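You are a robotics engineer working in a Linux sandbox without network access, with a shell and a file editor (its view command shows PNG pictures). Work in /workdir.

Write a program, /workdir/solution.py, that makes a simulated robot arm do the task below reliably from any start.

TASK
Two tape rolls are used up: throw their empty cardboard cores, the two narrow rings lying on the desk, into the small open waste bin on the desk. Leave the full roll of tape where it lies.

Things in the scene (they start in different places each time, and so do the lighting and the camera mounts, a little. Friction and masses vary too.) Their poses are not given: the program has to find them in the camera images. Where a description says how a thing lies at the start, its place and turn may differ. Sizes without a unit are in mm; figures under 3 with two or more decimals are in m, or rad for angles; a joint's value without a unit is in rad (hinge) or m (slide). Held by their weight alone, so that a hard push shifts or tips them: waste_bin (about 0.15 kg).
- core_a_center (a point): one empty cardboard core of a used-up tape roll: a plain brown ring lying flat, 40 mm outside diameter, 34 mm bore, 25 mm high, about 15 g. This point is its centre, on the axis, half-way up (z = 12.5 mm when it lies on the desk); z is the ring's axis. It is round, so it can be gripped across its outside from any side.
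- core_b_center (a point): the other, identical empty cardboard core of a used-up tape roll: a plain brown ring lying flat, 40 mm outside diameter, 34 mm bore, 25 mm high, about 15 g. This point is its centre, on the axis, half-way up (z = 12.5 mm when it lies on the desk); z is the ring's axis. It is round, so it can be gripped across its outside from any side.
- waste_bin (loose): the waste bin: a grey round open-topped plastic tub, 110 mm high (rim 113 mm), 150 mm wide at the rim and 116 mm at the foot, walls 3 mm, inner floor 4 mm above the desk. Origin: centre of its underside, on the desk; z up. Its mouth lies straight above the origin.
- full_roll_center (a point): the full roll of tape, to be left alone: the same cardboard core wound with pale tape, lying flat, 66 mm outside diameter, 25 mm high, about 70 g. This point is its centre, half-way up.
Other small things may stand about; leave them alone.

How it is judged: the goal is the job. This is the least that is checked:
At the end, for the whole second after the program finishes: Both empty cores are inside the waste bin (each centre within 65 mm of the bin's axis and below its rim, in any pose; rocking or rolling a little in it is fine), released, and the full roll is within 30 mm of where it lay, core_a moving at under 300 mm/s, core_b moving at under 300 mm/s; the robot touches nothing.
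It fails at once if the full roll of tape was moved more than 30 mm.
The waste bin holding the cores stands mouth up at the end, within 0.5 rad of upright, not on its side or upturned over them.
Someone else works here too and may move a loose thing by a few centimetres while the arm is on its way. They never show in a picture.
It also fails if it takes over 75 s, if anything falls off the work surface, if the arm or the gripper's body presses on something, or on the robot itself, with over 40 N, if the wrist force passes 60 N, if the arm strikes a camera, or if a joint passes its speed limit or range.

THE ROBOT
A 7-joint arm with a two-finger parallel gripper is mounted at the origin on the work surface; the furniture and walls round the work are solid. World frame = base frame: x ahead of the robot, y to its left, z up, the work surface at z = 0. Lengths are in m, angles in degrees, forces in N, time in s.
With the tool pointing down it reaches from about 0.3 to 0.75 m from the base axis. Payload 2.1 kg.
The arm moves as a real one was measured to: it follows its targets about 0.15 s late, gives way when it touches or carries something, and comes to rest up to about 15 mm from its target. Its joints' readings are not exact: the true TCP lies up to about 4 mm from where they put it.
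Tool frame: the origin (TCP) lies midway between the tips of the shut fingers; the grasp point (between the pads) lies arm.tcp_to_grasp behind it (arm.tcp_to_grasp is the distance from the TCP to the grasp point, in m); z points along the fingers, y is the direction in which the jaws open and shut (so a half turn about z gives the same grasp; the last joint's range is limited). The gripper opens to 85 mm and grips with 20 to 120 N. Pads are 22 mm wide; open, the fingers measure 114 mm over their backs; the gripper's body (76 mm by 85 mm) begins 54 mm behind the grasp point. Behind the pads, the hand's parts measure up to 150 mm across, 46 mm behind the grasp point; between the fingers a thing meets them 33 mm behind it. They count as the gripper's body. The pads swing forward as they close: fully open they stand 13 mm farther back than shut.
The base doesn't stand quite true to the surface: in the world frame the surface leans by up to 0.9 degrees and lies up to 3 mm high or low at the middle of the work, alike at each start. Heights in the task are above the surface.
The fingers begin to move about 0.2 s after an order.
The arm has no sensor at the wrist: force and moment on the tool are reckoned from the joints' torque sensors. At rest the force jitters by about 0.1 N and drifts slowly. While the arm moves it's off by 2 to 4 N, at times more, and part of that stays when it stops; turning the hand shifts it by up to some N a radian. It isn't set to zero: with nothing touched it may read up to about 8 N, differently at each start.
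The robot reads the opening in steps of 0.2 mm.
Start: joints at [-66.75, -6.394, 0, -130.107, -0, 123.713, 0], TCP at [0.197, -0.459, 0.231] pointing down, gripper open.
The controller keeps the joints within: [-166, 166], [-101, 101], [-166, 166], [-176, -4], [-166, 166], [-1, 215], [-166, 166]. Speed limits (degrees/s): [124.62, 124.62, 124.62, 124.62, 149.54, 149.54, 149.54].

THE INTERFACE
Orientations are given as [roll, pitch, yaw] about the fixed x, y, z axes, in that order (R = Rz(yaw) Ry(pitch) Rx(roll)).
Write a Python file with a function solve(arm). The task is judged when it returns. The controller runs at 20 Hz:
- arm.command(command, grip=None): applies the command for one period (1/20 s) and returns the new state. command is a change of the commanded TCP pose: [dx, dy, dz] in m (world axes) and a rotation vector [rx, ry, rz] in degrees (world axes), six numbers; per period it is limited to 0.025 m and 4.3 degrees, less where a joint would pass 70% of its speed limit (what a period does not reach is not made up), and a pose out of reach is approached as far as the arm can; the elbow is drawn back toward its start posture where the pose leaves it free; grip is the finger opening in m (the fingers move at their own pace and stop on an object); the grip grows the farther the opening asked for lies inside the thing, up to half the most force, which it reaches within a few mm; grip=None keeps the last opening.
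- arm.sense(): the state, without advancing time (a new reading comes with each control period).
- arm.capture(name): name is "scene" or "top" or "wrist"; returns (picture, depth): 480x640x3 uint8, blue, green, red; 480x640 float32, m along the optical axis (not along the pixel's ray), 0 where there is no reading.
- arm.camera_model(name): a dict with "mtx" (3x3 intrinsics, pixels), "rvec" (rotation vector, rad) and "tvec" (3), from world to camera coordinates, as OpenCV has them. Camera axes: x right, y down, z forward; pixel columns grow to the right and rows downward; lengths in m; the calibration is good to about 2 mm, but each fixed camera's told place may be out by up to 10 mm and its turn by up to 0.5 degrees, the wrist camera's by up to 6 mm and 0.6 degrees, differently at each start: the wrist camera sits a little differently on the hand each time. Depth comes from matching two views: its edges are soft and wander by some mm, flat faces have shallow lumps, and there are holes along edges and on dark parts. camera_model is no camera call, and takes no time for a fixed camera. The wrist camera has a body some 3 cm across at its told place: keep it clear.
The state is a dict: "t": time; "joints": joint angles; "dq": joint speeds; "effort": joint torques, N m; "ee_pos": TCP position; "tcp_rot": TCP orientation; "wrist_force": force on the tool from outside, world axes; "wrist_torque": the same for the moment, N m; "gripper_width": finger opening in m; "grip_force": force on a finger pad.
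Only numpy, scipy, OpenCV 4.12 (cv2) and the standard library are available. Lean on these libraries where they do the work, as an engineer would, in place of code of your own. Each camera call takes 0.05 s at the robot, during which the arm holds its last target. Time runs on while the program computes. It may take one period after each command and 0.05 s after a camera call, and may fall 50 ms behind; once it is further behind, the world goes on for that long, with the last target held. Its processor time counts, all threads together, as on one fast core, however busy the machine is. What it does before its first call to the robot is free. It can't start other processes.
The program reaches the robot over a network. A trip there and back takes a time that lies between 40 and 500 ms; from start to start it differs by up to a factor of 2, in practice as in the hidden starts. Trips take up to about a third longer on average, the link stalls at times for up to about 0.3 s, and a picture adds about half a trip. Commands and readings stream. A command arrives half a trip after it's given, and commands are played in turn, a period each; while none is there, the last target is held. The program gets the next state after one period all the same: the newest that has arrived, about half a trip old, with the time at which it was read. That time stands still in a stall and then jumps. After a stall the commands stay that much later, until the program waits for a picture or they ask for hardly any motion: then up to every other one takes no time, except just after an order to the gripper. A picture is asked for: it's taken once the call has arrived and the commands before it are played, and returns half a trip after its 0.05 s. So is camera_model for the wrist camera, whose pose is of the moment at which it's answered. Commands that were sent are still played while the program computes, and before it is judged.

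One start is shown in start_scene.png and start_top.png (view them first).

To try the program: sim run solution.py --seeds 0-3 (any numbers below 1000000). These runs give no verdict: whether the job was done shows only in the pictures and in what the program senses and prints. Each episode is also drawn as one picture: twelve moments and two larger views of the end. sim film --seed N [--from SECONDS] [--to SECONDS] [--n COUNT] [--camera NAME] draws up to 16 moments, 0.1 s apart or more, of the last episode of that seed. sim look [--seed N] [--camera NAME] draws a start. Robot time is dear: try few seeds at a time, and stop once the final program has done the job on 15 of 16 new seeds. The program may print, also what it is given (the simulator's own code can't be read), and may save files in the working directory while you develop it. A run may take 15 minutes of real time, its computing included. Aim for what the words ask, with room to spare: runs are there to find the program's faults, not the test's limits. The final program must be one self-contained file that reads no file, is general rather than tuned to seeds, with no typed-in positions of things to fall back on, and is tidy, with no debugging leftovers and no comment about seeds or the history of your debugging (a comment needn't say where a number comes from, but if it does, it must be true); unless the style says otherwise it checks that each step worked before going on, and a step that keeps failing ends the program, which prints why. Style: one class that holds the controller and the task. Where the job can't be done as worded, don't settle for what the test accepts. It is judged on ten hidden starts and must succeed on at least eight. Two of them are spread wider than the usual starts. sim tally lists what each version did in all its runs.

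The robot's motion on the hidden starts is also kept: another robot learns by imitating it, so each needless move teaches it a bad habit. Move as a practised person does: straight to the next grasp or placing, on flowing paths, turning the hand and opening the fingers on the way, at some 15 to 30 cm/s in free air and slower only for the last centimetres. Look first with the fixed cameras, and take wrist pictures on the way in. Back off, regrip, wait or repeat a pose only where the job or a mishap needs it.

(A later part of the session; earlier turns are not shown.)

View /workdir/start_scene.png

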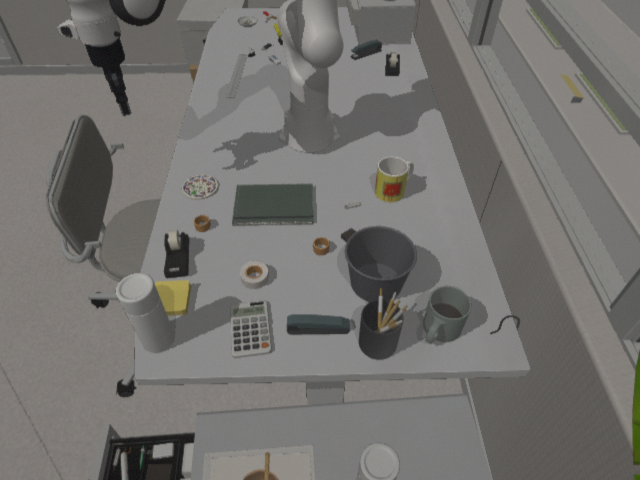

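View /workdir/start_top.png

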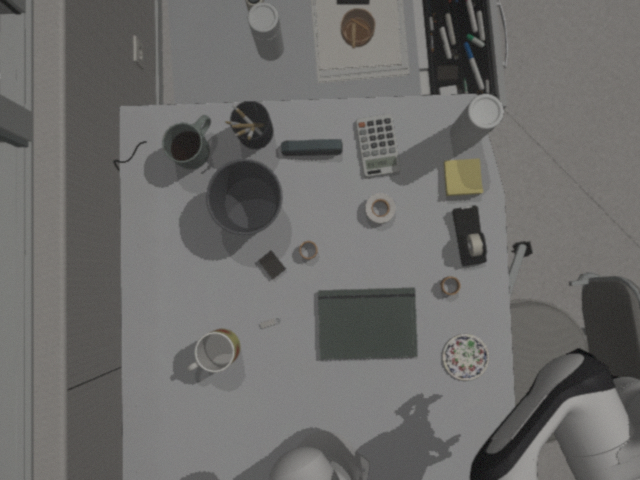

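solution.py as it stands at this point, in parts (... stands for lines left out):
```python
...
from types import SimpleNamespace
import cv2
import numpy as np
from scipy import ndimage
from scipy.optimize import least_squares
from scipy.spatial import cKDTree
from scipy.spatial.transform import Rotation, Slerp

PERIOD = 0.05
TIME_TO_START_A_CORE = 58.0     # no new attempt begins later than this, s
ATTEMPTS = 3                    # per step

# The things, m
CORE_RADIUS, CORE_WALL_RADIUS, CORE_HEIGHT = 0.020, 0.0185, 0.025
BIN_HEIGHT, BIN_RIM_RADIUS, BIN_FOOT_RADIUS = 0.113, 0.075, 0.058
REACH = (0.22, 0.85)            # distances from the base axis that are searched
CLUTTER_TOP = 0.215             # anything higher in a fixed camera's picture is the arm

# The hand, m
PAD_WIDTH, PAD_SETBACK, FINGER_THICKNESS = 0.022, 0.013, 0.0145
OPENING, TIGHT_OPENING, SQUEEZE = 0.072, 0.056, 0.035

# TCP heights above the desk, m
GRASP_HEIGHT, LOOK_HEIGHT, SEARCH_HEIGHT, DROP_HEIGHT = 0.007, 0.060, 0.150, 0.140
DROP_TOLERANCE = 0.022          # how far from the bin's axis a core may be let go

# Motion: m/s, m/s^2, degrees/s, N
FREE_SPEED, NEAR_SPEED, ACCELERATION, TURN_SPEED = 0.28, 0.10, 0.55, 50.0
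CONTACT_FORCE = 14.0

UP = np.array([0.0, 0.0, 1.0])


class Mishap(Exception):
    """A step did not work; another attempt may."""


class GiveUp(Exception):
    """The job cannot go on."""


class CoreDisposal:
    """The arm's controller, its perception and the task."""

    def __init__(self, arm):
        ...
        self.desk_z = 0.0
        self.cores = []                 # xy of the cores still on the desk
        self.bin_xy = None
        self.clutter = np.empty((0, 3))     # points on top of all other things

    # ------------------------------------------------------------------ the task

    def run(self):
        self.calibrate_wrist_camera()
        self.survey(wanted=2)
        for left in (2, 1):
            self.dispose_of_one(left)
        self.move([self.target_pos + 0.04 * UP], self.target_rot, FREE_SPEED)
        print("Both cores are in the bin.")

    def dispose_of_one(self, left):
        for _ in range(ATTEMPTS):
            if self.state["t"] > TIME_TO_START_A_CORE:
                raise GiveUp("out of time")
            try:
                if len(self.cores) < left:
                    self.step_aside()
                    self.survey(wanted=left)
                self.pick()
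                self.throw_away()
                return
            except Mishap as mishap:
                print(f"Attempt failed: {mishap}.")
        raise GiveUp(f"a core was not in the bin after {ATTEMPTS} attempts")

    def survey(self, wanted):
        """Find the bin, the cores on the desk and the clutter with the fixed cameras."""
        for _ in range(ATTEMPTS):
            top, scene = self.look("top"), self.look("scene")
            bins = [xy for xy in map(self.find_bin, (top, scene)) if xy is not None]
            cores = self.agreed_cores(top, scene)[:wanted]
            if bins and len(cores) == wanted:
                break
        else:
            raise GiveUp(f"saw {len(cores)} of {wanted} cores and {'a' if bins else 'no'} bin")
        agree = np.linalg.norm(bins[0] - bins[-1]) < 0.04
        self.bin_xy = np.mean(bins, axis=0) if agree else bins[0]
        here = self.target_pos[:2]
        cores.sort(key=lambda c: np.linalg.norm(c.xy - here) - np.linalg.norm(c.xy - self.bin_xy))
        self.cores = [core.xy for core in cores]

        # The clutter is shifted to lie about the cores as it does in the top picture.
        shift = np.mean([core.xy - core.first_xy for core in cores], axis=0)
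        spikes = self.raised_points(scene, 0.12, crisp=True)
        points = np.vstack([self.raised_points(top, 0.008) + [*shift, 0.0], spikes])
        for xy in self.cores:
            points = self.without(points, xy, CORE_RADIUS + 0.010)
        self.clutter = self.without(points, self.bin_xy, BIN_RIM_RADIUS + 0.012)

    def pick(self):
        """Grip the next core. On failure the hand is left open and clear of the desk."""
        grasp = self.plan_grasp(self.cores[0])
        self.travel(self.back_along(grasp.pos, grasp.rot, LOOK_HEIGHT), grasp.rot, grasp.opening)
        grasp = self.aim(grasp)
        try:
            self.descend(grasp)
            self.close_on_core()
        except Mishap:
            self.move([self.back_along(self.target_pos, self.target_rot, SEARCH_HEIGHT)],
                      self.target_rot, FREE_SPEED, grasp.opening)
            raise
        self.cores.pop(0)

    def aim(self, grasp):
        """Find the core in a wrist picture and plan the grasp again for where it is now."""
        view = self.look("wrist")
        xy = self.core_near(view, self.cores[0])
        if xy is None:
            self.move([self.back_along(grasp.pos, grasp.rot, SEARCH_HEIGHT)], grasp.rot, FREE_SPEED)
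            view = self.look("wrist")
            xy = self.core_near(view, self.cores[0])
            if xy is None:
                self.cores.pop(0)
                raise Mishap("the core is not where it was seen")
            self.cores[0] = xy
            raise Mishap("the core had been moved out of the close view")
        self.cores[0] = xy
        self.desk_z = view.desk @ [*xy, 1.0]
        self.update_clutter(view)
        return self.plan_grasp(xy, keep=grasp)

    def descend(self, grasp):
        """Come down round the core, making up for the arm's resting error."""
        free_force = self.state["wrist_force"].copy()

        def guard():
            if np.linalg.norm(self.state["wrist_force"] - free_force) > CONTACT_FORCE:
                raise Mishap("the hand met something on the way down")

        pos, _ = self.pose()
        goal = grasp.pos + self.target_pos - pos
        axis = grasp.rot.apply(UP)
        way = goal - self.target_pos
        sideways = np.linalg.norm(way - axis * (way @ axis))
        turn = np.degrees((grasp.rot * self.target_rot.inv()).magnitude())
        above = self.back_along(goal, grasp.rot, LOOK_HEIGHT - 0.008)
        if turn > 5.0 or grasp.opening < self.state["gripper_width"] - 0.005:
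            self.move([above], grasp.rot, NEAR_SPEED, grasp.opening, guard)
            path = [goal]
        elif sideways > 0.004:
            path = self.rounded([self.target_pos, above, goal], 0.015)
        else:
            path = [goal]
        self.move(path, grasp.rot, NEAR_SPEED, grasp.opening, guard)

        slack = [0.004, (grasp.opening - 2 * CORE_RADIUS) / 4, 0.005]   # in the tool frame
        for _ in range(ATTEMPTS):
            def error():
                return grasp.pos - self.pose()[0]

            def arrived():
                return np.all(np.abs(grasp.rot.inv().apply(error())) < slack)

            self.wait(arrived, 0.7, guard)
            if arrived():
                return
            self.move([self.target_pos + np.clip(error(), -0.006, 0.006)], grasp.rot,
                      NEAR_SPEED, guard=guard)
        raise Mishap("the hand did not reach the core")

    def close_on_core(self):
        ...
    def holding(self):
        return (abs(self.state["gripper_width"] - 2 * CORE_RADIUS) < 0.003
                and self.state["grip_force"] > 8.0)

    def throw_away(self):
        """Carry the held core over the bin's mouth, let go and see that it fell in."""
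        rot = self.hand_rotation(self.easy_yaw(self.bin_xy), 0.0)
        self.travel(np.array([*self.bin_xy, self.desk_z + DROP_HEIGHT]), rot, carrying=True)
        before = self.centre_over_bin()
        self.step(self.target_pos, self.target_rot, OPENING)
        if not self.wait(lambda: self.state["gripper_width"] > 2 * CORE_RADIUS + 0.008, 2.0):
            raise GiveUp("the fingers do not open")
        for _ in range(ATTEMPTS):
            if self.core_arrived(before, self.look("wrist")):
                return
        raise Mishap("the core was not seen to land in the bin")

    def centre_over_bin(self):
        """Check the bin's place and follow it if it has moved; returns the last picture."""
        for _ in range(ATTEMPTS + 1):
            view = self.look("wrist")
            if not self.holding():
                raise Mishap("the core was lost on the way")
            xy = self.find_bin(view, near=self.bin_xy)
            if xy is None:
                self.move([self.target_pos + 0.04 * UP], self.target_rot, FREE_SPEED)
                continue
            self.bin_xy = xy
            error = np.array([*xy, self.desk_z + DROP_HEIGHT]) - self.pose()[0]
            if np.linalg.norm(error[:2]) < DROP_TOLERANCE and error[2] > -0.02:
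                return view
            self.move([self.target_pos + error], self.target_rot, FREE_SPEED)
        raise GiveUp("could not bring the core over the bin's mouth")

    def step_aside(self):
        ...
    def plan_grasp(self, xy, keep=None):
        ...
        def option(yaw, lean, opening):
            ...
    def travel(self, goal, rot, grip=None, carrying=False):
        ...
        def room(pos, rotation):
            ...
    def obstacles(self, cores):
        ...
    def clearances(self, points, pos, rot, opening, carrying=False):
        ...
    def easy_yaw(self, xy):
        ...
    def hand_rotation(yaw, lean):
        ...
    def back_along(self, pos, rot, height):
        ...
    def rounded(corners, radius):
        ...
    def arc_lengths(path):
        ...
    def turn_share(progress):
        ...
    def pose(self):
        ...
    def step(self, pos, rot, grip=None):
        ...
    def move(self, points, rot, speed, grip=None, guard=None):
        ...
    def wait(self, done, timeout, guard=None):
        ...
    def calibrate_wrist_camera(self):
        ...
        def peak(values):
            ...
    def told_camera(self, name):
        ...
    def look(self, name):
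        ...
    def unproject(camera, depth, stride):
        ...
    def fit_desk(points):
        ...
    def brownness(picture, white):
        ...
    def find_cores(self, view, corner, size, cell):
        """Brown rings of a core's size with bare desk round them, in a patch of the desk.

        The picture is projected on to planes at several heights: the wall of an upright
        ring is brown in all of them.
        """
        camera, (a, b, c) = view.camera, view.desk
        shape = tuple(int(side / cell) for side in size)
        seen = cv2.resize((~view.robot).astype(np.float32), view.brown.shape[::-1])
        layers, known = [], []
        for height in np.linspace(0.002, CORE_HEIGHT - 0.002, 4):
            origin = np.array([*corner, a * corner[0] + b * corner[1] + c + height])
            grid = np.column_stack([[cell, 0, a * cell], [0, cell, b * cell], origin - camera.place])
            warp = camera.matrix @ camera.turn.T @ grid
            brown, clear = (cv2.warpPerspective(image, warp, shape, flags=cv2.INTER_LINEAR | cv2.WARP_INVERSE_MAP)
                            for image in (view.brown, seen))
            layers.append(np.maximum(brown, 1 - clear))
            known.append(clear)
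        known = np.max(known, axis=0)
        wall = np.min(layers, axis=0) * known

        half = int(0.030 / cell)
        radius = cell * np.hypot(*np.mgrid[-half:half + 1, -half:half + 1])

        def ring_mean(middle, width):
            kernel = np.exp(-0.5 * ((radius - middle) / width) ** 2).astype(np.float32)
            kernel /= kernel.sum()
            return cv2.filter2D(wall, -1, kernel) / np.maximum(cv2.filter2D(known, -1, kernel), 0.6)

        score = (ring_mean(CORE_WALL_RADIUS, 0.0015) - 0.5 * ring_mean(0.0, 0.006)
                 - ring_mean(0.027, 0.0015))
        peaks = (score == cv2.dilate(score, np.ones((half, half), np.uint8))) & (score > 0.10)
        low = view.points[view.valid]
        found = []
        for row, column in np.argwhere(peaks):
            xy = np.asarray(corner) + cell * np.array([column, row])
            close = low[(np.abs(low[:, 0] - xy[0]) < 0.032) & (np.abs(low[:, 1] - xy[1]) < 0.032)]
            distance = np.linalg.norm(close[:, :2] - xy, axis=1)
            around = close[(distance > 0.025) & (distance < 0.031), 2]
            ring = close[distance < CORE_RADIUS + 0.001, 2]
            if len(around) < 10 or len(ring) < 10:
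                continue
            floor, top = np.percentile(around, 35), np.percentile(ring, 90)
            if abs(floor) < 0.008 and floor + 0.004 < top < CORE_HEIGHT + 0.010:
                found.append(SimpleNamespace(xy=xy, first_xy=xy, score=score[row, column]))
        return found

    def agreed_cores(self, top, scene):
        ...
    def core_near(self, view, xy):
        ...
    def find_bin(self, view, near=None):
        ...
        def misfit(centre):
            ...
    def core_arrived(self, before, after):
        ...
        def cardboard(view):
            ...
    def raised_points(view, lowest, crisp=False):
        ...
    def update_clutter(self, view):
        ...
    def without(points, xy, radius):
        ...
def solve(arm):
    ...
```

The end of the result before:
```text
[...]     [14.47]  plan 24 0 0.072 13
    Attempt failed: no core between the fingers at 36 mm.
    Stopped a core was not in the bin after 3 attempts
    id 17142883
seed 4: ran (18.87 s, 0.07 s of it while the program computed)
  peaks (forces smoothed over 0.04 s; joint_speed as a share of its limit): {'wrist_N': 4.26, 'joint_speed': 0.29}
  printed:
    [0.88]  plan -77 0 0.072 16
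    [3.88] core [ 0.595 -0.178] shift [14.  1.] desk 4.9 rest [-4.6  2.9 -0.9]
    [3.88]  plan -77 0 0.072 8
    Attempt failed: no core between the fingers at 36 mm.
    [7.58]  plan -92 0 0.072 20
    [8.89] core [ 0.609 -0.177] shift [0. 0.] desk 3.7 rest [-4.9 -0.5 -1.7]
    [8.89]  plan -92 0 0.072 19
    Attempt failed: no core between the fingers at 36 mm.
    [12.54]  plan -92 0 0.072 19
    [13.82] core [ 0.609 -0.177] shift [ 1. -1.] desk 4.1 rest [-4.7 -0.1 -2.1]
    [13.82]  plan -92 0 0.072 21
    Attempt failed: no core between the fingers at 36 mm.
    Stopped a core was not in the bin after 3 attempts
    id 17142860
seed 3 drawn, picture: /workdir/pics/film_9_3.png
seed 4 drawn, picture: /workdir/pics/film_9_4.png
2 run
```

```bash
cd /workdir; cat > tr.py <<'E'
import pickle,sys,numpy as np
np.set_printoptions(precision=1,suppress=True,linewidth=200)
log,pics=pickle.load(open(f'data/r{sys.argv[1]}.pkl','rb'))
for p,r,g,s in log:
    if float(sys.argv[2])<=s['t']<=float(sys.argv[3]): print(round(s['t'],2),p*1e3,s['ee_pos']*1e3,g,s['wrist_force'],round(s['gripper_width']*1e3,1),round(s['grip_force'],1))
E
python3 tr.py 17142883 3.7 7; sim film --seed 3 --from 4.2 --to 6.6 --n 9 --camera wrist
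```

```text
3.72 [495.1 -54.5  70.7] [471.  -69.8 126.4] 0.072 [-0.5  1.3  0.5] 71.9 0.0
3.77 [495.3 -54.3  66.3] [475.2 -64.1 117.3] 0.072 [ 0.4  1.2 -0.1] 71.9 0.0
3.82 [495.4 -54.1  63.1] [478.7 -59.1 107.7] 0.072 [-0.2  1.5  1.3] 71.9 0.0
3.86 [495.5 -54.1  61.3] [481.  -55.7  99.7] 0.072 [-0.4  1.1 -1. ] 71.9 0.0
3.92 [495.5 -54.   60.3] [483.6 -52.3  88.8] 0.072 [ 0.2  2.2 -0.8] 71.9 0.0
3.97 [495.5 -54.   60. ] [485.1 -50.8  80.3] 0.072 [ 0.3  2.9 -0.7] 71.9 0.0
4.02 [495.5 -54.   60. ] [486.2 -50.4  73.1] None [ 1.1  1.3 -1.2] 71.9 0.0
4.07 [495.5 -54.   60. ] [487.1 -50.7  67.3] None [-1.3  0.2  0.4] 71.9 0.0
4.43 [495.5 -53.8  59.8] [491.6 -52.   59.5] 0.072 [-2.1 -0.4  1.1] 71.9 0.0
4.48 [495.3 -53.   59.3] [491.7 -51.9  59.5] 0.072 [-2.1 -0.3  1.6] 71.9 0.0
4.53 [495.  -51.6  58.2] [491.7 -51.9  59.5] 0.072 [-2.4 -0.5  1.4] 71.9 0.0
4.58 [494.7 -49.5  56.1] [491.7 -52.   59.5] 0.072 [-2.4 -0.5  1.5] 71.9 0.0
4.63 [494.3 -47.4  52.8] [491.7 -52.1  59.5] 0.072 [-2.   0.3  1.6] 71.9 0.0
4.68 [494.  -45.8  48.6] [491.6 -52.2  59.4] 0.072 [-2.4  0.1  1.1] 71.9 0.0
4.73 [493.8 -45.   43.9] [491.6 -52.3  59.4] 0.072 [-2.4  0.2  1.3] 71.9 0.0
4.78 [493.8 -44.7  39. ] [491.6 -52.1  59.3] 0.072 [-2.5 -0.1  1.3] 71.9 0.0
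4.83 [493.8 -44.7  34.2] [491.6 -51.3  59.2] 0.072 [-2.   1.3  2.4] 71.9 0.0
4.88 [493.8 -44.7  29.4] [491.5 -49.8  58.7] 0.072 [-1.4  0.2  1.6] 71.9 0.0
4.93 [493.8 -44.7  24.5] [491.1 -47.7  57.3] 0.072 [-0.2 -0.5  0.3] 71.9 0.0
4.98 [493.8 -44.7  20. ] [490.5 -45.2  54.6] 0.072 [-2.   0.5 -0.7] 71.9 0.0
5.03 [493.8 -44.7  16.1] [489.7 -43.2  50.8] 0.072 [ 0.8  0.2 -0. ] 71.9 0.0
5.08 [493.8 -44.7  13.1] [489.  -42.1  46.9] 0.072 [2.3 0.5 0.9] 71.9 0.0
5.13 [493.8 -44.7  11.3] [488.3 -41.5  40.9] 0.072 [-0.1  0.7 -0.3] 71.9 0.0
5.18 [493.8 -44.7  10.4] [487.9 -41.8  35.4] 0.072 [ 0.2  0.7 -1.2] 71.9 0.0
5.23 [493.8 -44.7  10.1] [487.5 -42.3  29.8] 0.072 [-0.1  1.6 -0.4] 71.9 0.0
5.28 [493.8 -44.7  10.1] [487.1 -42.9  24.5] None [ 0.4  0.6 -0.1] 71.9 0.0
5.33 [493.8 -44.7  10.1] [486.8 -43.2  19.6] None [-0.3 -0.2 -0.5] 71.9 0.0
5.38 [493.8 -44.7  10.1] [486.5 -43.3  15.4] None [-0.1 -1.3 -0.2] 71.9 0.0
5.43 [493.8 -44.7  10.1] [486.5 -43.2  12.4] None [-0.  -0.1 -0.6] 71.9 0.0
5.48 [493.8 -44.7  10.1] [486.7 -43.1  10.5] 0.035 [ 0.2 -0.5  0.2] 71.9 0.0
5.53 [493.8 -44.7  10.1] [487.2 -43.    9.8] None [ 0.5  0.3 -0.7] 71.9 0.0
5.58 [493.8 -44.7  10.1] [487.8 -43.    9.8] None [0.6 0.6 0.2] 71.9 0.0
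5.63 [493.8 -44.7  10.1] [488.5 -43.1  10.2] None [ 0.9 -0.2 -0.4] 71.9 0.0
5.68 [493.8 -44.7  10.1] [489.1 -43.2  10.4] None [ 0.8 -0.   0.3] 71.9 0.0
5.73 [493.8 -44.7  10.1] [489.4 -43.3  10.5] None [1.5 0.2 1. ] 71.9 0.0
5.78 [493.8 -44.7  10.1] [489.4 -43.5  10.5] None [1.6 0.1 0.7] 71.9 0.0
5.83 [493.8 -44.7  10.1] [489.4 -43.7  10.4] None [ 1.7 -0.   0.5] 69.6 0.0
5.88 [493.8 -44.7  10.1] [489.3 -43.9  10.4] None [ 1.2  0.2 -0.3] 62.7 0.0
5.93 [493.8 -44.7  10.1] [489.3 -44.   10.3] None [ 0.9  0.2 -0.2] 55.3 0.0
5.98 [493.8 -44.7  10.1] [489.2 -44.2  10.2] None [1.2 0.3 0.1] 47.8 0.0
6.03 [493.8 -44.7  10.1] [489.2 -44.3  10.2] None [0.8 1.1 0. ] 40.2 0.1
6.08 [493.8 -44.7  10.1] [489.7 -44.4  10.6] None [1.2 1.6 0.8] 36.1 50.7
6.13 [493.8 -44.7  10.1] [490.1 -44.4  10.8] None [0.5 1.8 0. ] 36.1 51.5
6.18 [493.8 -44.7  10.1] [490.  -44.5  10.7] None [0.7 1.7 0. ] 36.1 51.5
6.23 [493.8 -44.7  10.1] [490.  -44.7  10.6] None [0.2 1.1 0.8] 36.1 51.5
6.28 [493.8 -44.7  10.1] [489.9 -44.9  10.6] None [1.  1.  1.7] 36.1 51.6
6.33 [493.8 -44.7  10.1] [489.9 -44.9  10.6] None [0.7 1.3 2.7] 36.1 51.6
6.38 [493.8 -44.7  10.1] [489.9 -44.9  10.6] None [0.3 1.5 3.6] 36.1 51.8
6.43 [493.8 -44.7  10.1] [490.  -44.9  10.5] None [-0.3  1.3  4.3] 36.1 51.8
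6.48 [493.8 -44.7  10.1] [490.  -44.9  10.5] None [-0.3  1.6  4.6] 36.1 51.8
6.53 [493.8 -44.7  10.1] [490.1 -45.   10.5] None [-0.5  1.9  5.2] 36.1 51.8
6.58 [493.8 -44.7  10.1] [490.1 -45.   10.6] None [-0.6  2.2  5.3] 36.1 51.8
6.63 [493.8 -44.7  10.1] [490.2 -45.   10.6] None [-0.4  2.6  5.7] 36.1 51.8
6.68 [493.8 -44.7  10.1] [490.2 -45.   10.6] None [-1.1  2.3  6.7] 36.1 51.9
6.73 [493.8 -44.7  10.1] [490.2 -45.   10.5] None [-1.5  2.4  7.6] 36.1 52.0
6.78 [493.8 -44.7  10.1] [490.2 -45.   10.5] None [-2.1  2.2  8.5] 36.1 52.1
6.83 [493.8 -44.7  10.1] [490.2 -45.   10.5] None [-2.9  2.2  9. ] 36.1 52.2
6.88 [493.8 -44.7  10.1] [490.2 -45.   10.5] None [-2.8  2.3  8.8] 36.1 52.2
6.93 [493.8 -44.7  10.1] [490.2 -45.   10.5] None [-2.8  2.3  8.6] 36.1 52.1
6.98 [493.8 -44.7  10.1] [490.3 -45.   10.5] None [-2.6  2.   8.6] 36.1 52.1
picture: /workdir/pics/part_0_3.png
```

View /workdir/pics/part_0_3.png

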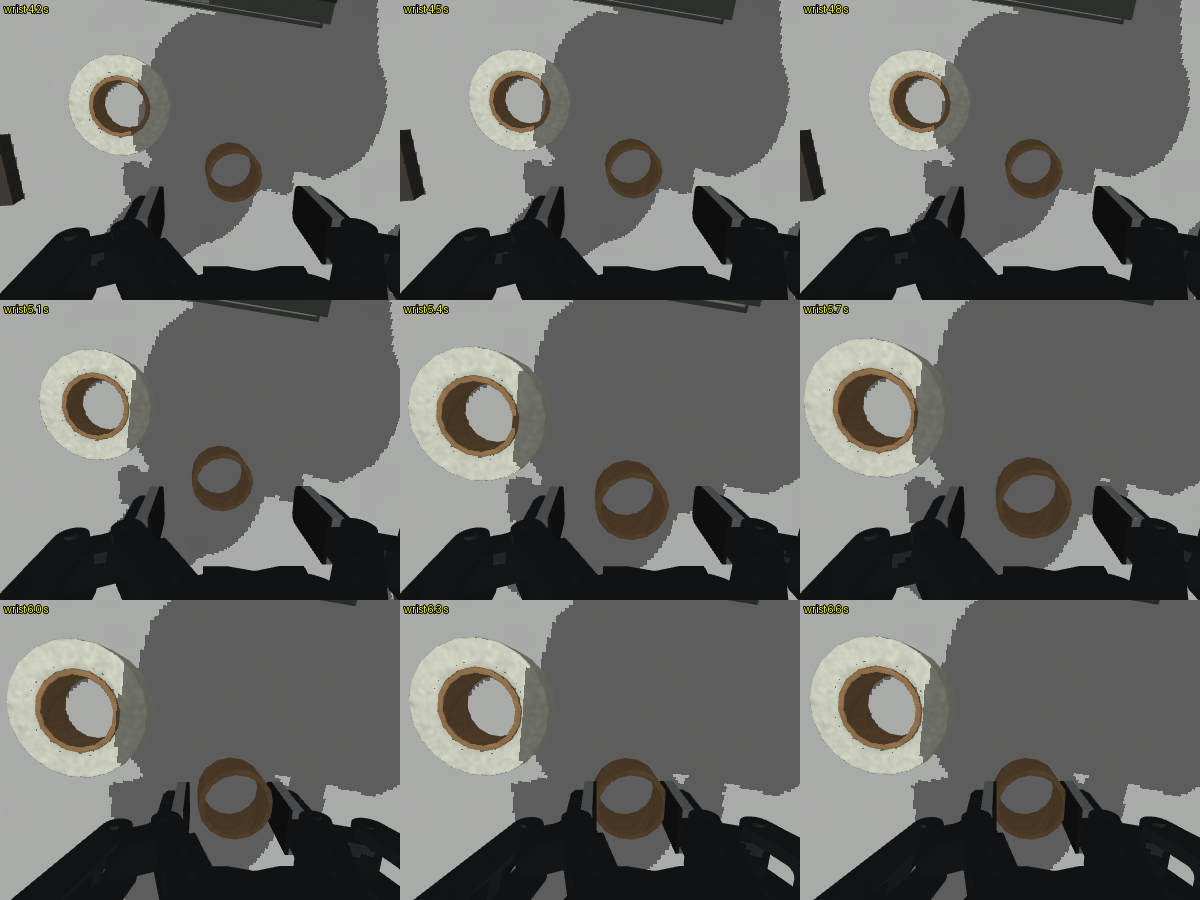

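```bash
cd /workdir; python3 - <<'E'
s=open('solution.py').read()
s=s.replace('''        return (abs(self.state["gripper_width"] - 2 * CORE_RADIUS) < 0.003
''','''        """Whether the fingers press on something as wide as a core (they read low under load)."""
        return (-0.008 < self.state["gripper_width"] - 2 * CORE_RADIUS < 0.004
''').replace("0.056, 0.035","0.056, 0.036")
open('solution.py','w').write(s)
E
cat solution.py tail.py > dev.py; sim run dev.py --seeds 3-4
```

```text
seed 3: ran (17.75 s, 0.08 s of it while the program computed)
  peaks (forces smoothed over 0.04 s; joint_speed as a share of its limit): {'wrist_N': 4.18, 'joint_speed': 0.68}; upsets: ['core_a was moved 25 mm at 2.8 s']
  printed:
    [1.03]  plan 9 0 0.072 20
    [4.38] core [ 0.496 -0.054] shift [-6. 11.] desk 2.7 rest [-4.3  1.7 -0.7]
    [4.38]  plan 9 0 0.072 13
    [6.08]  closed 5.43 [-3.  -0.3 -3. ] [-0.2  1.3 -1. ] 0.0367 32
    [8.30] bin (array([5., 4.]), array([5., 2.])) 0.138
    [9.22]  arrived True
    [9.22]  plan 30 -12 0.072 15
    [10.99] core [0.448 0.13 ] shift [ 5. 11.] desk 0.9 rest [-4.6 -2.2 -1.7]
    [10.99]  plan 30 -12 0.072 6
    [12.74]  closed 12.09 [-3.1  0.5 -5. ] [ 1. -0. -1.] 0.0368 36
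    [14.76] bin (array([-0.,  3.]), array([-3., -0.])) 0.136
    [15.68]  arrived True
    Both cores are in the bin.
    id 17222583
seed 4: ran (17.82 s, 0.12 s of it while the program computed)
  peaks (forces smoothed over 0.04 s; joint_speed as a share of its limit): {'wrist_N': 3.95, 'joint_speed': 0.31}
  printed:
    [0.88]  plan -77 0 0.072 16
    [3.92] core [ 0.595 -0.178] shift [13.  1.] desk 4.9 rest [-4.7  2.9 -1. ]
    [3.92]  plan -77 0 0.072 7
    [5.53]  closed 4.92 [ 0.1  4.5 -3. ] [ 2.4  1.4 -1. ] 0.037 31
    [8.24] bin (array([11., -2.]), array([14.,  1.])) 0.14
    [9.07]  arrived True
    [9.07]  plan -65 0 0.072 20
    [11.14] core [ 0.49  -0.041] shift [12.  1.] desk 3.1 rest [-4.8 -1.9 -1.8]
    [11.14]  plan -65 0 0.072 18
    [12.79]  closed 12.19 [-1.4  3.5 -4.5] [ 0.1  0.3 -2.2] 0.0368 27
    [14.96] bin (array([0., 1.]), array([7., 3.])) 0.139
    [15.78]  arrived True
    Both cores are in the bin.
    id 17222548
seed 3 drawn, picture: /workdir/pics/film_11_3.png
seed 4 drawn, picture: /workdir/pics/film_11_4.png
2 run
```

View /workdir/pics/film_11_3.png

```bash
cd /workdir; cat > pl.py <<'E'
import pickle,sys,numpy as np,cv2
from scipy.spatial.transform import Rotation as R
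rows=[]
for k in sys.argv[1:]:
    log,pics=pickle.load(open(f'data/r{k}.pkl','rb'))
    t=np.array([l[3]['t'] for l in log]);P=np.array([l[3]['ee_pos'] for l in log]);dq=np.array([l[3]['dq'] for l in log])
    I=np.full((300,1920,3),255,'u1')
    v=np.linalg.norm(np.diff(P,axis=0),axis=1)/np.maximum(np.diff(t),.02)
    def line(x,y,c): cv2.polylines(I,[np.c_[x,y].astype('i4')],False,c)
    for z in(0,.1,.2,.3): line([0,1920],[290-z*800]*2,(220,220,220))
    line(t[1:]*50,290-v*800,(0,0,255));line(t*50,290-P[:,2]*800,(255,0,0));line(t*50,290-np.array([l[3]['gripper_width'] for l in log])*800,(0,150,0))
    line(1420+P[:,1]*800,290-P[:,2]*800,(0,0,0));line(1780-P[:,1]*300,290-P[:,0]*400,(0,0,0))
    i=np.unravel_index(abs(dq).argmax(),dq.shape);print(k,'max dq',t[i[0]],i[1],dq[i])
    w=[cv2.resize(p[1],(320,240)) for p in pics if p[0]=='wrist'][-6:];w+=[w[0]*0]*(6-len(w))
    rows+=[I,np.hstack(w)]
cv2.imwrite('m.png',np.vstack(rows))
E
python3 pl.py 17222583 17222548
```

View /workdir/m.png

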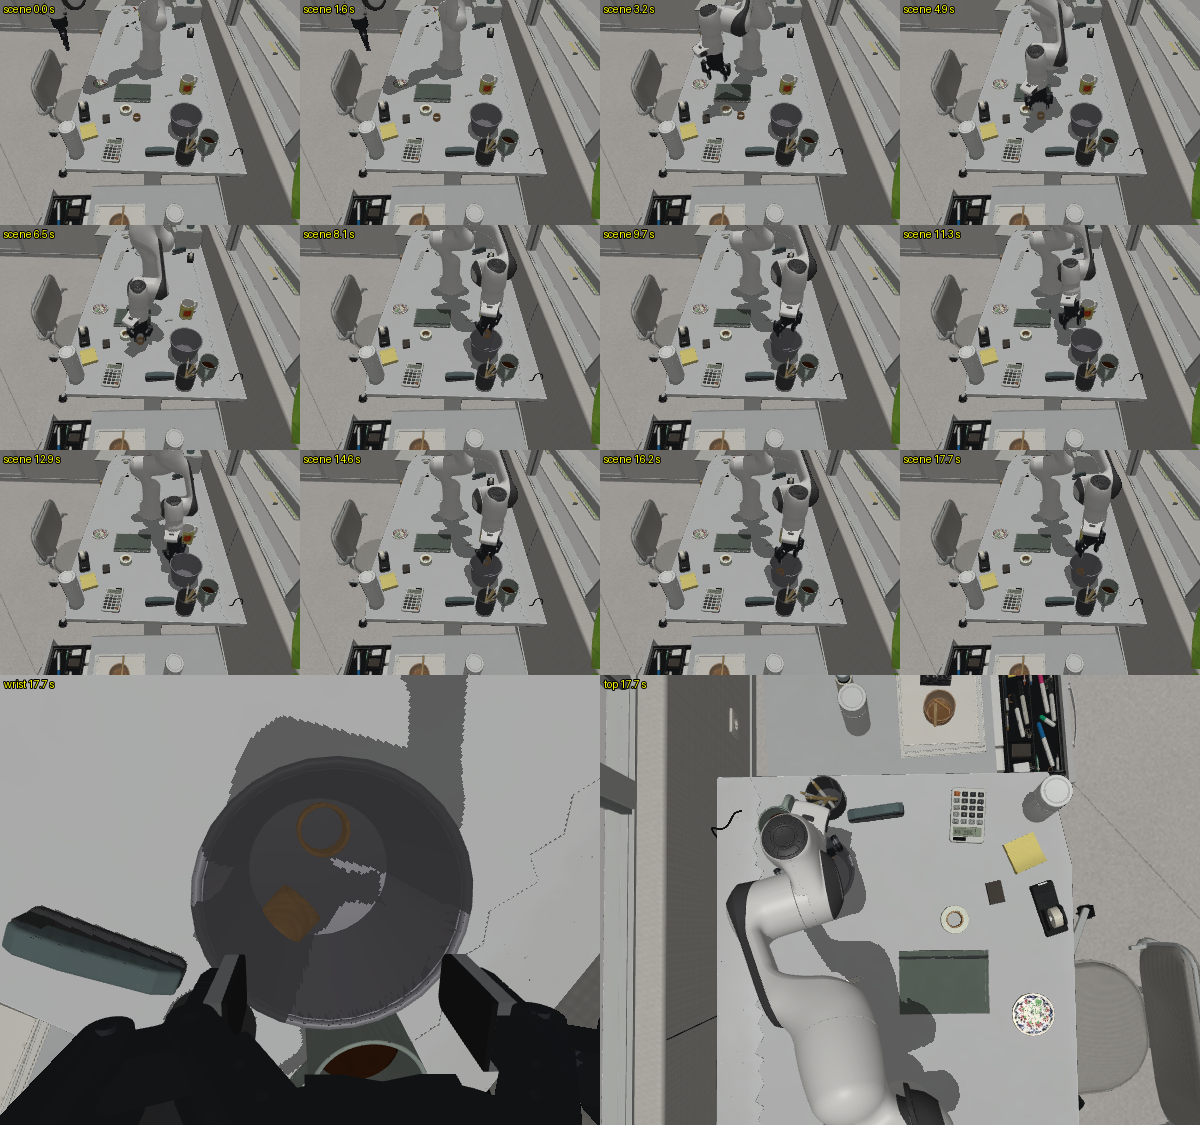

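```text
17222583 max dq 10.2667 3 -83.92965072770323
17222548 max dq 2.7917 6 40.47671799392399
```

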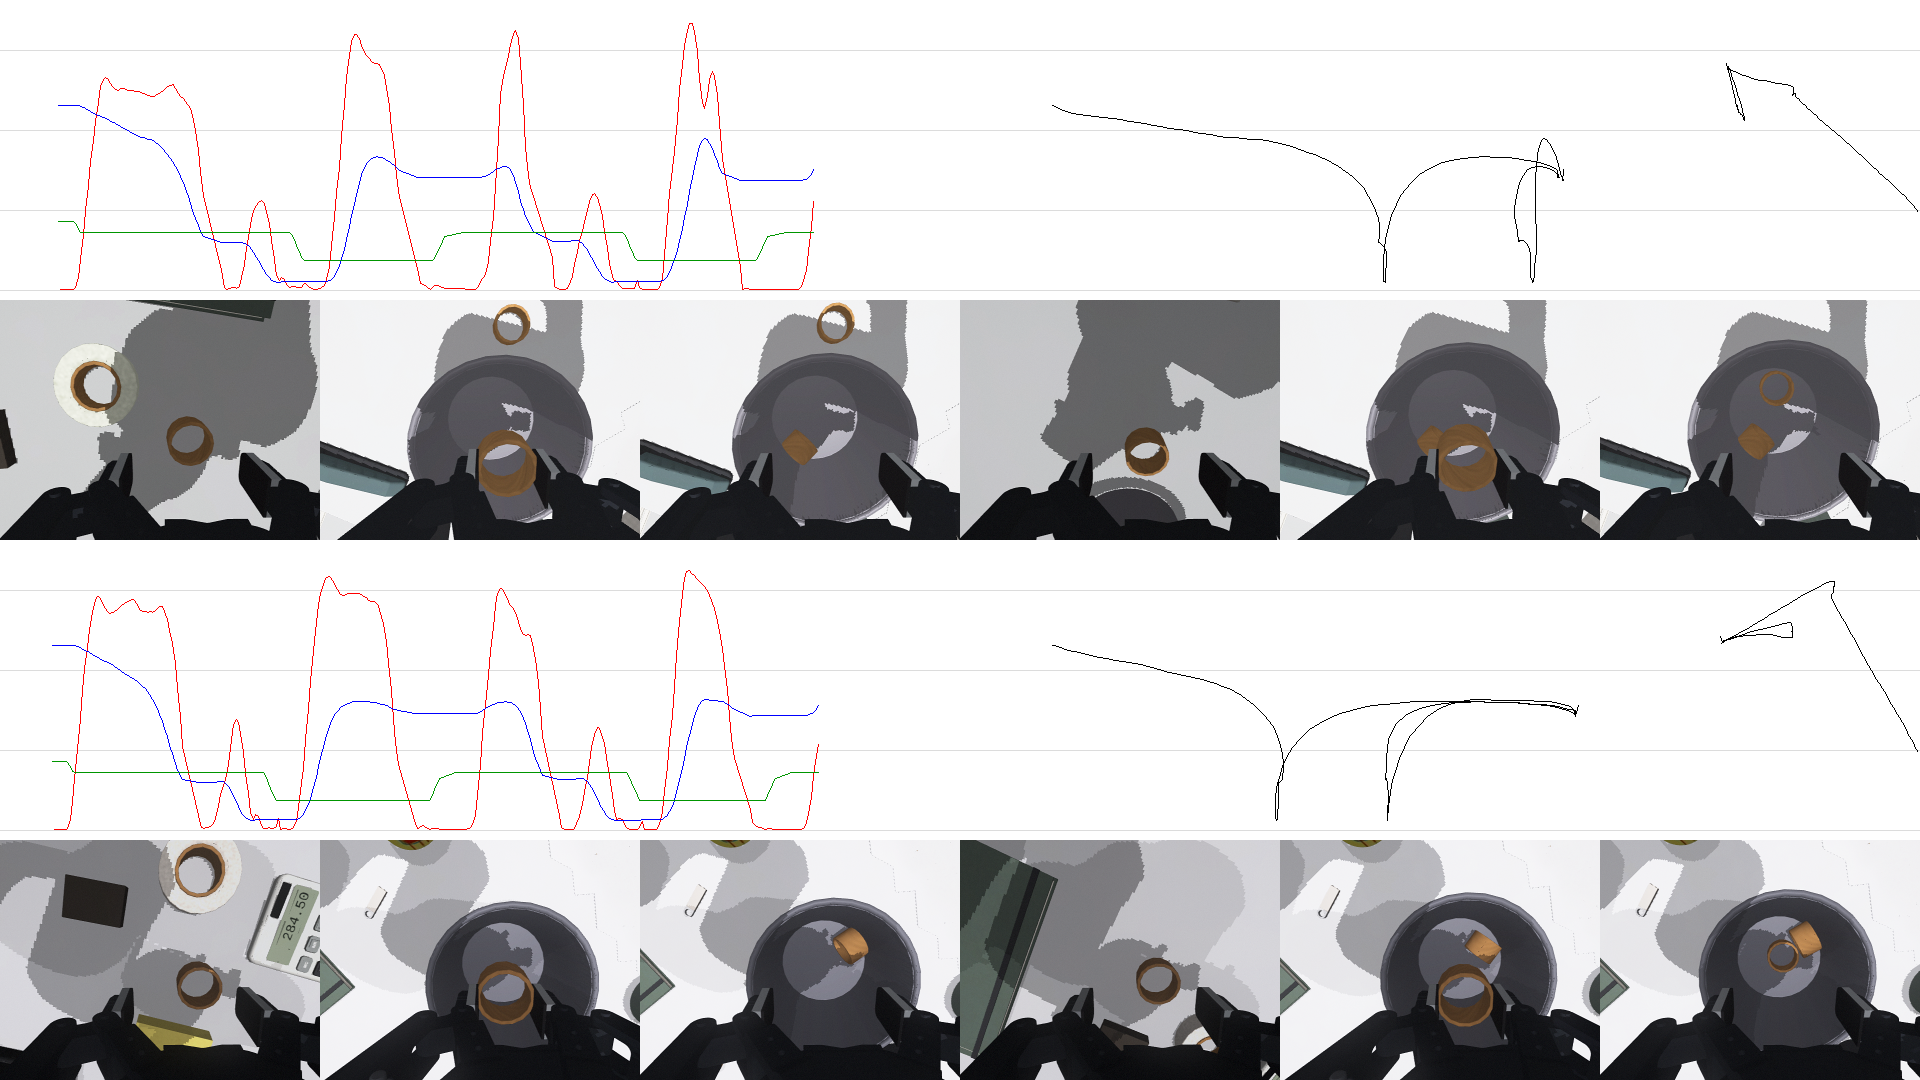

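```bash
cd /workdir; python3 - <<'E'
s=open('solution.py').read()
a=s.index("    def run(self):");b=s.index("    def pick(self):")
s=s[:a]+'''    def run(self):
        self.calibrate_wrist_camera()
        self.survey(wanted=CORE_COUNT)
        landed = failures = 0
        while self.cores:
            if self.state["t"] > LATEST_ATTEMPT:
                raise GiveUp("out of time")
            try:
                self.pick()
                self.throw_away()
                landed, failures = landed + 1, 0
            except Mishap as mishap:
                print(f"Attempt failed: {mishap}.")
                failures += 1
                if failures == ATTEMPTS:
                    raise GiveUp(f"{ATTEMPTS} attempts in a row failed") from mishap
                if isinstance(mishap, CoreLost):
                    self.step_aside()
                    self.survey(wanted=CORE_COUNT - landed)
        if landed < CORE_COUNT:
            raise GiveUp(f"{landed} of {CORE_COUNT} cores seen to land, and no more found on the desk")
        self.move([self.target_pos + 0.04 * UP], self.target_rot, FREE_SPEED)
        print("Both cores are in the bin.")

    def survey(self, wanted):
        """Find the bin, the cores on the desk and the clutter with the fixed cameras."""
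        for _ in range(ATTEMPTS):
            top, scene = self.look("top"), self.look("scene")
            bins = [xy for xy in map(self.find_bin, (top, scene)) if xy is not None]
            if bins:
                agree = np.linalg.norm(bins[0] - bins[-1]) < 0.04
                self.bin_xy = np.mean(bins, axis=0) if agree else bins[0]
                cores = self.agreed_cores(top, scene)[:wanted]
                if len(cores) == wanted:
                    break
        if not bins:
            raise GiveUp("the bin is not to be seen")
        here = self.target_pos[:2]
        cores.sort(key=lambda c: np.linalg.norm(c.xy - here) - np.linalg.norm(c.xy - self.bin_xy))
        self.cores = [core.xy for core in cores]
        if not cores:
            return

        # The clutter is shifted to lie about the cores as it does in the top picture.
        shift = np.mean([core.xy - core.first_xy for core in cores], axis=0)
        points = np.vstack([self.raised_points(top, 0.008) + [*shift, 0.0],
                            self.raised_points(scene, 0.12, crisp=True)])
        for xy in self.cores:
            points = self.without(points, xy, CORE_RADIUS + 0.010)
        self.clutter = self.without(points, self.bin_xy, BIN_RIM_RADIUS + 0.012)
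        tall = self.clutter[:, 2] > 0.10        # thin tips, such as pencils, are lost in depth
        self.clutter[tall, 2] = np.maximum(self.clutter[tall, 2], 0.16)

'''+s[b:]
def r(x,y):
    global s
    assert s.count(x)==1,x
    s=s.replace(x,y)
r("TIME_TO_START_A_CORE = 58.0     #","LATEST_ATTEMPT = 60.0           #")
r("# The things, m\n","CORE_COUNT = 2\n\n# The things, m\n")
r("# per step\n\n","# per step\n")
r('''class GiveUp(''','''class CoreLost(Mishap):
    """A core has to be looked for again."""


class GiveUp(''')
r('''                self.cores.pop(0)
                raise Mishap("the core is not''','''                raise CoreLost("the core is not''')
r('Mishap("the core was not seen','CoreLost("the core was not seen')
r('Mishap("the core was lost on','CoreLost("the core was lost on')
r("0.28, 0.10, 0.55, 50.0","0.25, 0.10, 0.50, 45.0")
r('''            close = low[(np.abs''','''            if np.linalg.norm(xy - self.bin_xy) < BIN_FOOT_RADIUS:
                continue
            close = low[(np.abs''')
r("with bare desk round them, in a patch of the desk.","with bare desk round them, in a patch and not in the bin.")
r("slack = [0.004,","slack = [0.005,")
r('''        for _ in range(ATTEMPTS):
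            def error():
                return grasp.pos - self.pose()[0]

            def arrived():
                return np.all(np.abs(grasp.rot.inv().apply(error())) < slack)

            self.wait(arrived, 0.7, guard)
            if arrived():
                return
''','''
        def error():
            return grasp.pos - self.pose()[0]

        def arrived():
            return np.all(np.abs(grasp.rot.inv().apply(error())) < slack)

        for _ in range(ATTEMPTS):
            if self.wait(arrived, 0.9, guard):
                return
''')
r('''            self.move([above], grasp.rot, NEAR_SPEED, grasp.opening, guard)
''','''            self.move([self.back_along(goal, grasp.rot, LOOK_HEIGHT)], grasp.rot,
                      NEAR_SPEED, grasp.opening, guard)
''')
r('''        above = self.back_along(goal, grasp.rot, LOOK_HEIGHT - 0.008)
''','')
r('''            path = self.rounded([self.target_pos, above''','''            above = self.back_along(goal, grasp.rot, LOOK_HEIGHT - 0.008)
            path = self.rounded([self.target_pos, above''')
open('solution.py','w').write(s)
E
cat solution.py tail.py > dev.py; sim run dev.py --seeds 6-11
```

```text
seed 6: ran (18.92 s, 0.07 s of it while the program computed)
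  peaks (forces smoothed over 0.04 s; joint_speed as a share of its limit): {'wrist_N': 4.12, 'joint_speed': 0.26}
  printed:
    [0.78]  plan -18 0 0.072 22
    [3.54] core [ 0.552 -0.363] shift [0. 1.] desk 4.4 rest [-3.3  4.7 -0.1]
    [3.54]  plan -18 0 0.072 19
    [5.04]  closed 4.44 [-4.   1.1 -4.2] [-0.2  2.9 -1.2] 0.0367 32
    [8.43] bin (array([ 3., -0.]), array([10.,  0.])) 0.139
    [9.22]  arrived True
    [9.22]  plan -3 0 0.072 49
    [11.67] core [ 0.489 -0.159] shift [1. 2.] desk 2.3 rest [-4.6 -0.6 -1.5]
    [11.67]  plan -3 0 0.072 47
    [13.27]  closed 12.67 [-3.5 -0.6 -3.9] [ 0.2 -0.2 -2.4] 0.0368 35
    [15.86] bin (array([-0.,  0.]), array([ 0., -2.])) 0.138
    [16.65]  arrived True
    Both cores are in the bin.
    id 17373551
seed 7: ran (18.41 s, 0.09 s of it while the program computed)
  peaks (forces smoothed over 0.04 s; joint_speed as a share of its limit): {'wrist_N': 4.62, 'joint_speed': 0.39}
  printed:
    [0.78]  plan -17 0 0.072 20
    [3.92] core [ 0.547 -0.165] shift [ 7. -2.] desk 3.2 rest [-4.3  3.  -0.6]
    [3.92]  plan -17 0 0.072 21
    [5.47]  closed 4.87 [-3.6  0.4 -5. ] [ 0.6  2.2 -1.3] 0.0368 33
    [8.51] bin (array([ 6., -4.]), array([ 7., -5.])) 0.138
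    [9.31]  arrived True
    [9.31]  plan 12 0 0.072 90
    [11.50] core [0.411 0.089] shift [ 6. -1.] desk -0.1 rest [-4.9 -0.8 -0.9]
    [11.50]  plan 12 0 0.072 13
    [13.15]  closed 12.55 [-2.5 -0.8 -4. ] [ 0.9 -0.6 -1.6] 0.0367 33
    [15.49] bin (array([-1.,  2.]), array([-1., -1.])) 0.137
    [16.28]  arrived True
    Both cores are in the bin.
    id 17374805
seed 8: ran (19.88 s, 0.11 s of it while the program computed)
  peaks (forces smoothed over 0.04 s; joint_speed as a share of its limit): {'wrist_N': 4.82, 'joint_speed': 0.28}; upsets: ['core_a was moved 16 mm at 3.4 s']
  printed:
    [1.04]  plan -15 0 0.072 38
    [4.36] core [ 0.564 -0.146] shift [11. 17.] desk 3.3 rest [-4.3  2.8 -0.5]
    [4.36]  plan -15 0 0.072 29
    [6.12]  closed 5.46 [-3.5  1.9 -2.5] [ 0.6  3.  -1. ] 0.0368 38
    [8.98] bin (array([0., 4.]), array([4., 5.])) 0.139
    [9.90]  arrived True
    [9.90]  plan -31 0 0.072 20
    [12.67] core [0.459 0.007] shift [0. 4.] desk 1.1 rest [-4.3 -1.2 -0.6]
    [12.67]  plan -31 0 0.072 22
    [14.37]  closed 13.72 [-2.2  3.2 -3.5] [ 0.8  0.9 -1.3] 0.0368 36
    [16.78] bin (array([-1.,  2.]), array([-0., -0.])) 0.138
    [17.70]  arrived True
    Both cores are in the bin.
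    id 17374157
seed 9: ran (22.12 s, 0.11 s of it while the program computed)
  peaks (forces smoothed over 0.04 s; joint_speed as a share of its limit): {'wrist_N': 5.2, 'joint_speed': 0.5}; upsets: ['core_a was moved 22 mm at 3.5 s']
  printed:
    [1.20]  plan -21 0 0.072 25
    [4.22] core [ 0.501 -0.193] shift [7. 3.] desk 2.5 rest [-3.6  3.3 -0.4]
    [4.22]  plan -21 0 0.072 16
    [5.97]  closed 5.28 [-3.8 -0.  -4.3] [ 0.2  1.4 -1.1] 0.0367 33
    [9.04] bin (array([ 2., -4.]), array([ 2., -6.])) 0.138
    [10.01]  arrived True
    [10.01]  plan 67 0 0.072 18
    [12.68] core [ 0.438 -0.063] shift [ -9. -27.] desk 0.7 rest [-4.4 -0.2 -1. ]
    [12.68]  plan 22 0 0.072 23
    [16.18]  closed 15.53 [-2.8 -1.4 -2.9] [ 0.1  0.3 -1.3] 0.0378 18
    [18.93] bin (array([-1., -0.]), array([-1., -2.])) 0.138
    [19.91]  arrived True
    Both cores are in the bin.
    id 17375012
seed 10: ran (19.73 s, 0.1 s of it while the program computed)
  peaks (forces smoothed over 0.04 s; joint_speed as a share of its limit): {'wrist_N': 3.66, 'joint_speed': 0.28}
  printed:
    [1.11]  plan -3 0 0.072 21
    [4.65] core [ 0.523 -0.028] shift [ 6. -7.] desk 3.0 rest [-4.4  1.6 -0.7]
    [4.65]  plan -3 0 0.072 18
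    [6.35]  closed 5.7 [-3.7 -0.7 -3.7] [-0.2  1.3 -0.8] 0.0368 28
    [9.09] bin (array([ 4., -7.]), array([ 5., -8.])) 0.138
    [10.03]  arrived True
    [10.03]  plan -3 0 0.072 16
    [12.17] core [0.535 0.108] shift [ 3. -6.] desk 2.1 rest [-3.8 -2.4 -1.1]
    [12.17]  plan -3 0 0.072 22
    [13.87]  closed 13.22 [-3.7  1.7 -4. ] [-0.3  0.9 -1.9] 0.037 31
    [16.61] bin (array([-2.,  2.]), array([2., 2.])) 0.138
    [17.54]  arrived True
    Both cores are in the bin.
    id 17434188
seed 11: ran (20.47 s, 0.07 s of it while the program computed)
  peaks (forces smoothed over 0.04 s; joint_speed as a share of its limit): {'wrist_N': 3.5, 'joint_speed': 0.27}
  printed:
    [0.89]  plan -53 0 0.072 21
    [3.89] core [ 0.57  -0.247] shift [14.  3.] desk 3.5 rest [-4.2  3.7 -0.4]
    [3.89]  plan -53 0 0.072 21
    [5.54]  closed 4.94 [-1.7  3.6 -2.8] [ 1.4  2.6 -0.9] 0.037 21
    [9.12] bin (array([13.,  7.]), array([19., 10.])) 0.139
    [9.94]  arrived True
    [9.94]  plan -54 0 0.072 19
    [12.82] core [ 0.575 -0.09 ] shift [14.  5.] desk 2.8 rest [-5.6 -1.7 -0.7]
    [12.82]  plan -54 0 0.072 13
    [14.52]  closed 13.92 [-1.9  2.8 -3.3] [-0.6 -0.3 -1.4] 0.0372 25
    [17.49] bin (array([-0., -0.]), array([6., 2.])) 0.139
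    [18.32]  arrived True
    Both cores are in the bin.
    id 17438030
seed 6 drawn, picture: /workdir/pics/film_17_6.png
seed 7 drawn, picture: /workdir/pics/film_17_7.png
seed 8 drawn, picture: /workdir/pics/film_17_8.png
seed 9 drawn, picture: /workdir/pics/film_17_9.png
seed 10 drawn, picture: /workdir/pics/film_17_10.png
seed 11 drawn, picture: /workdir/pics/film_17_11.png
6 run
```

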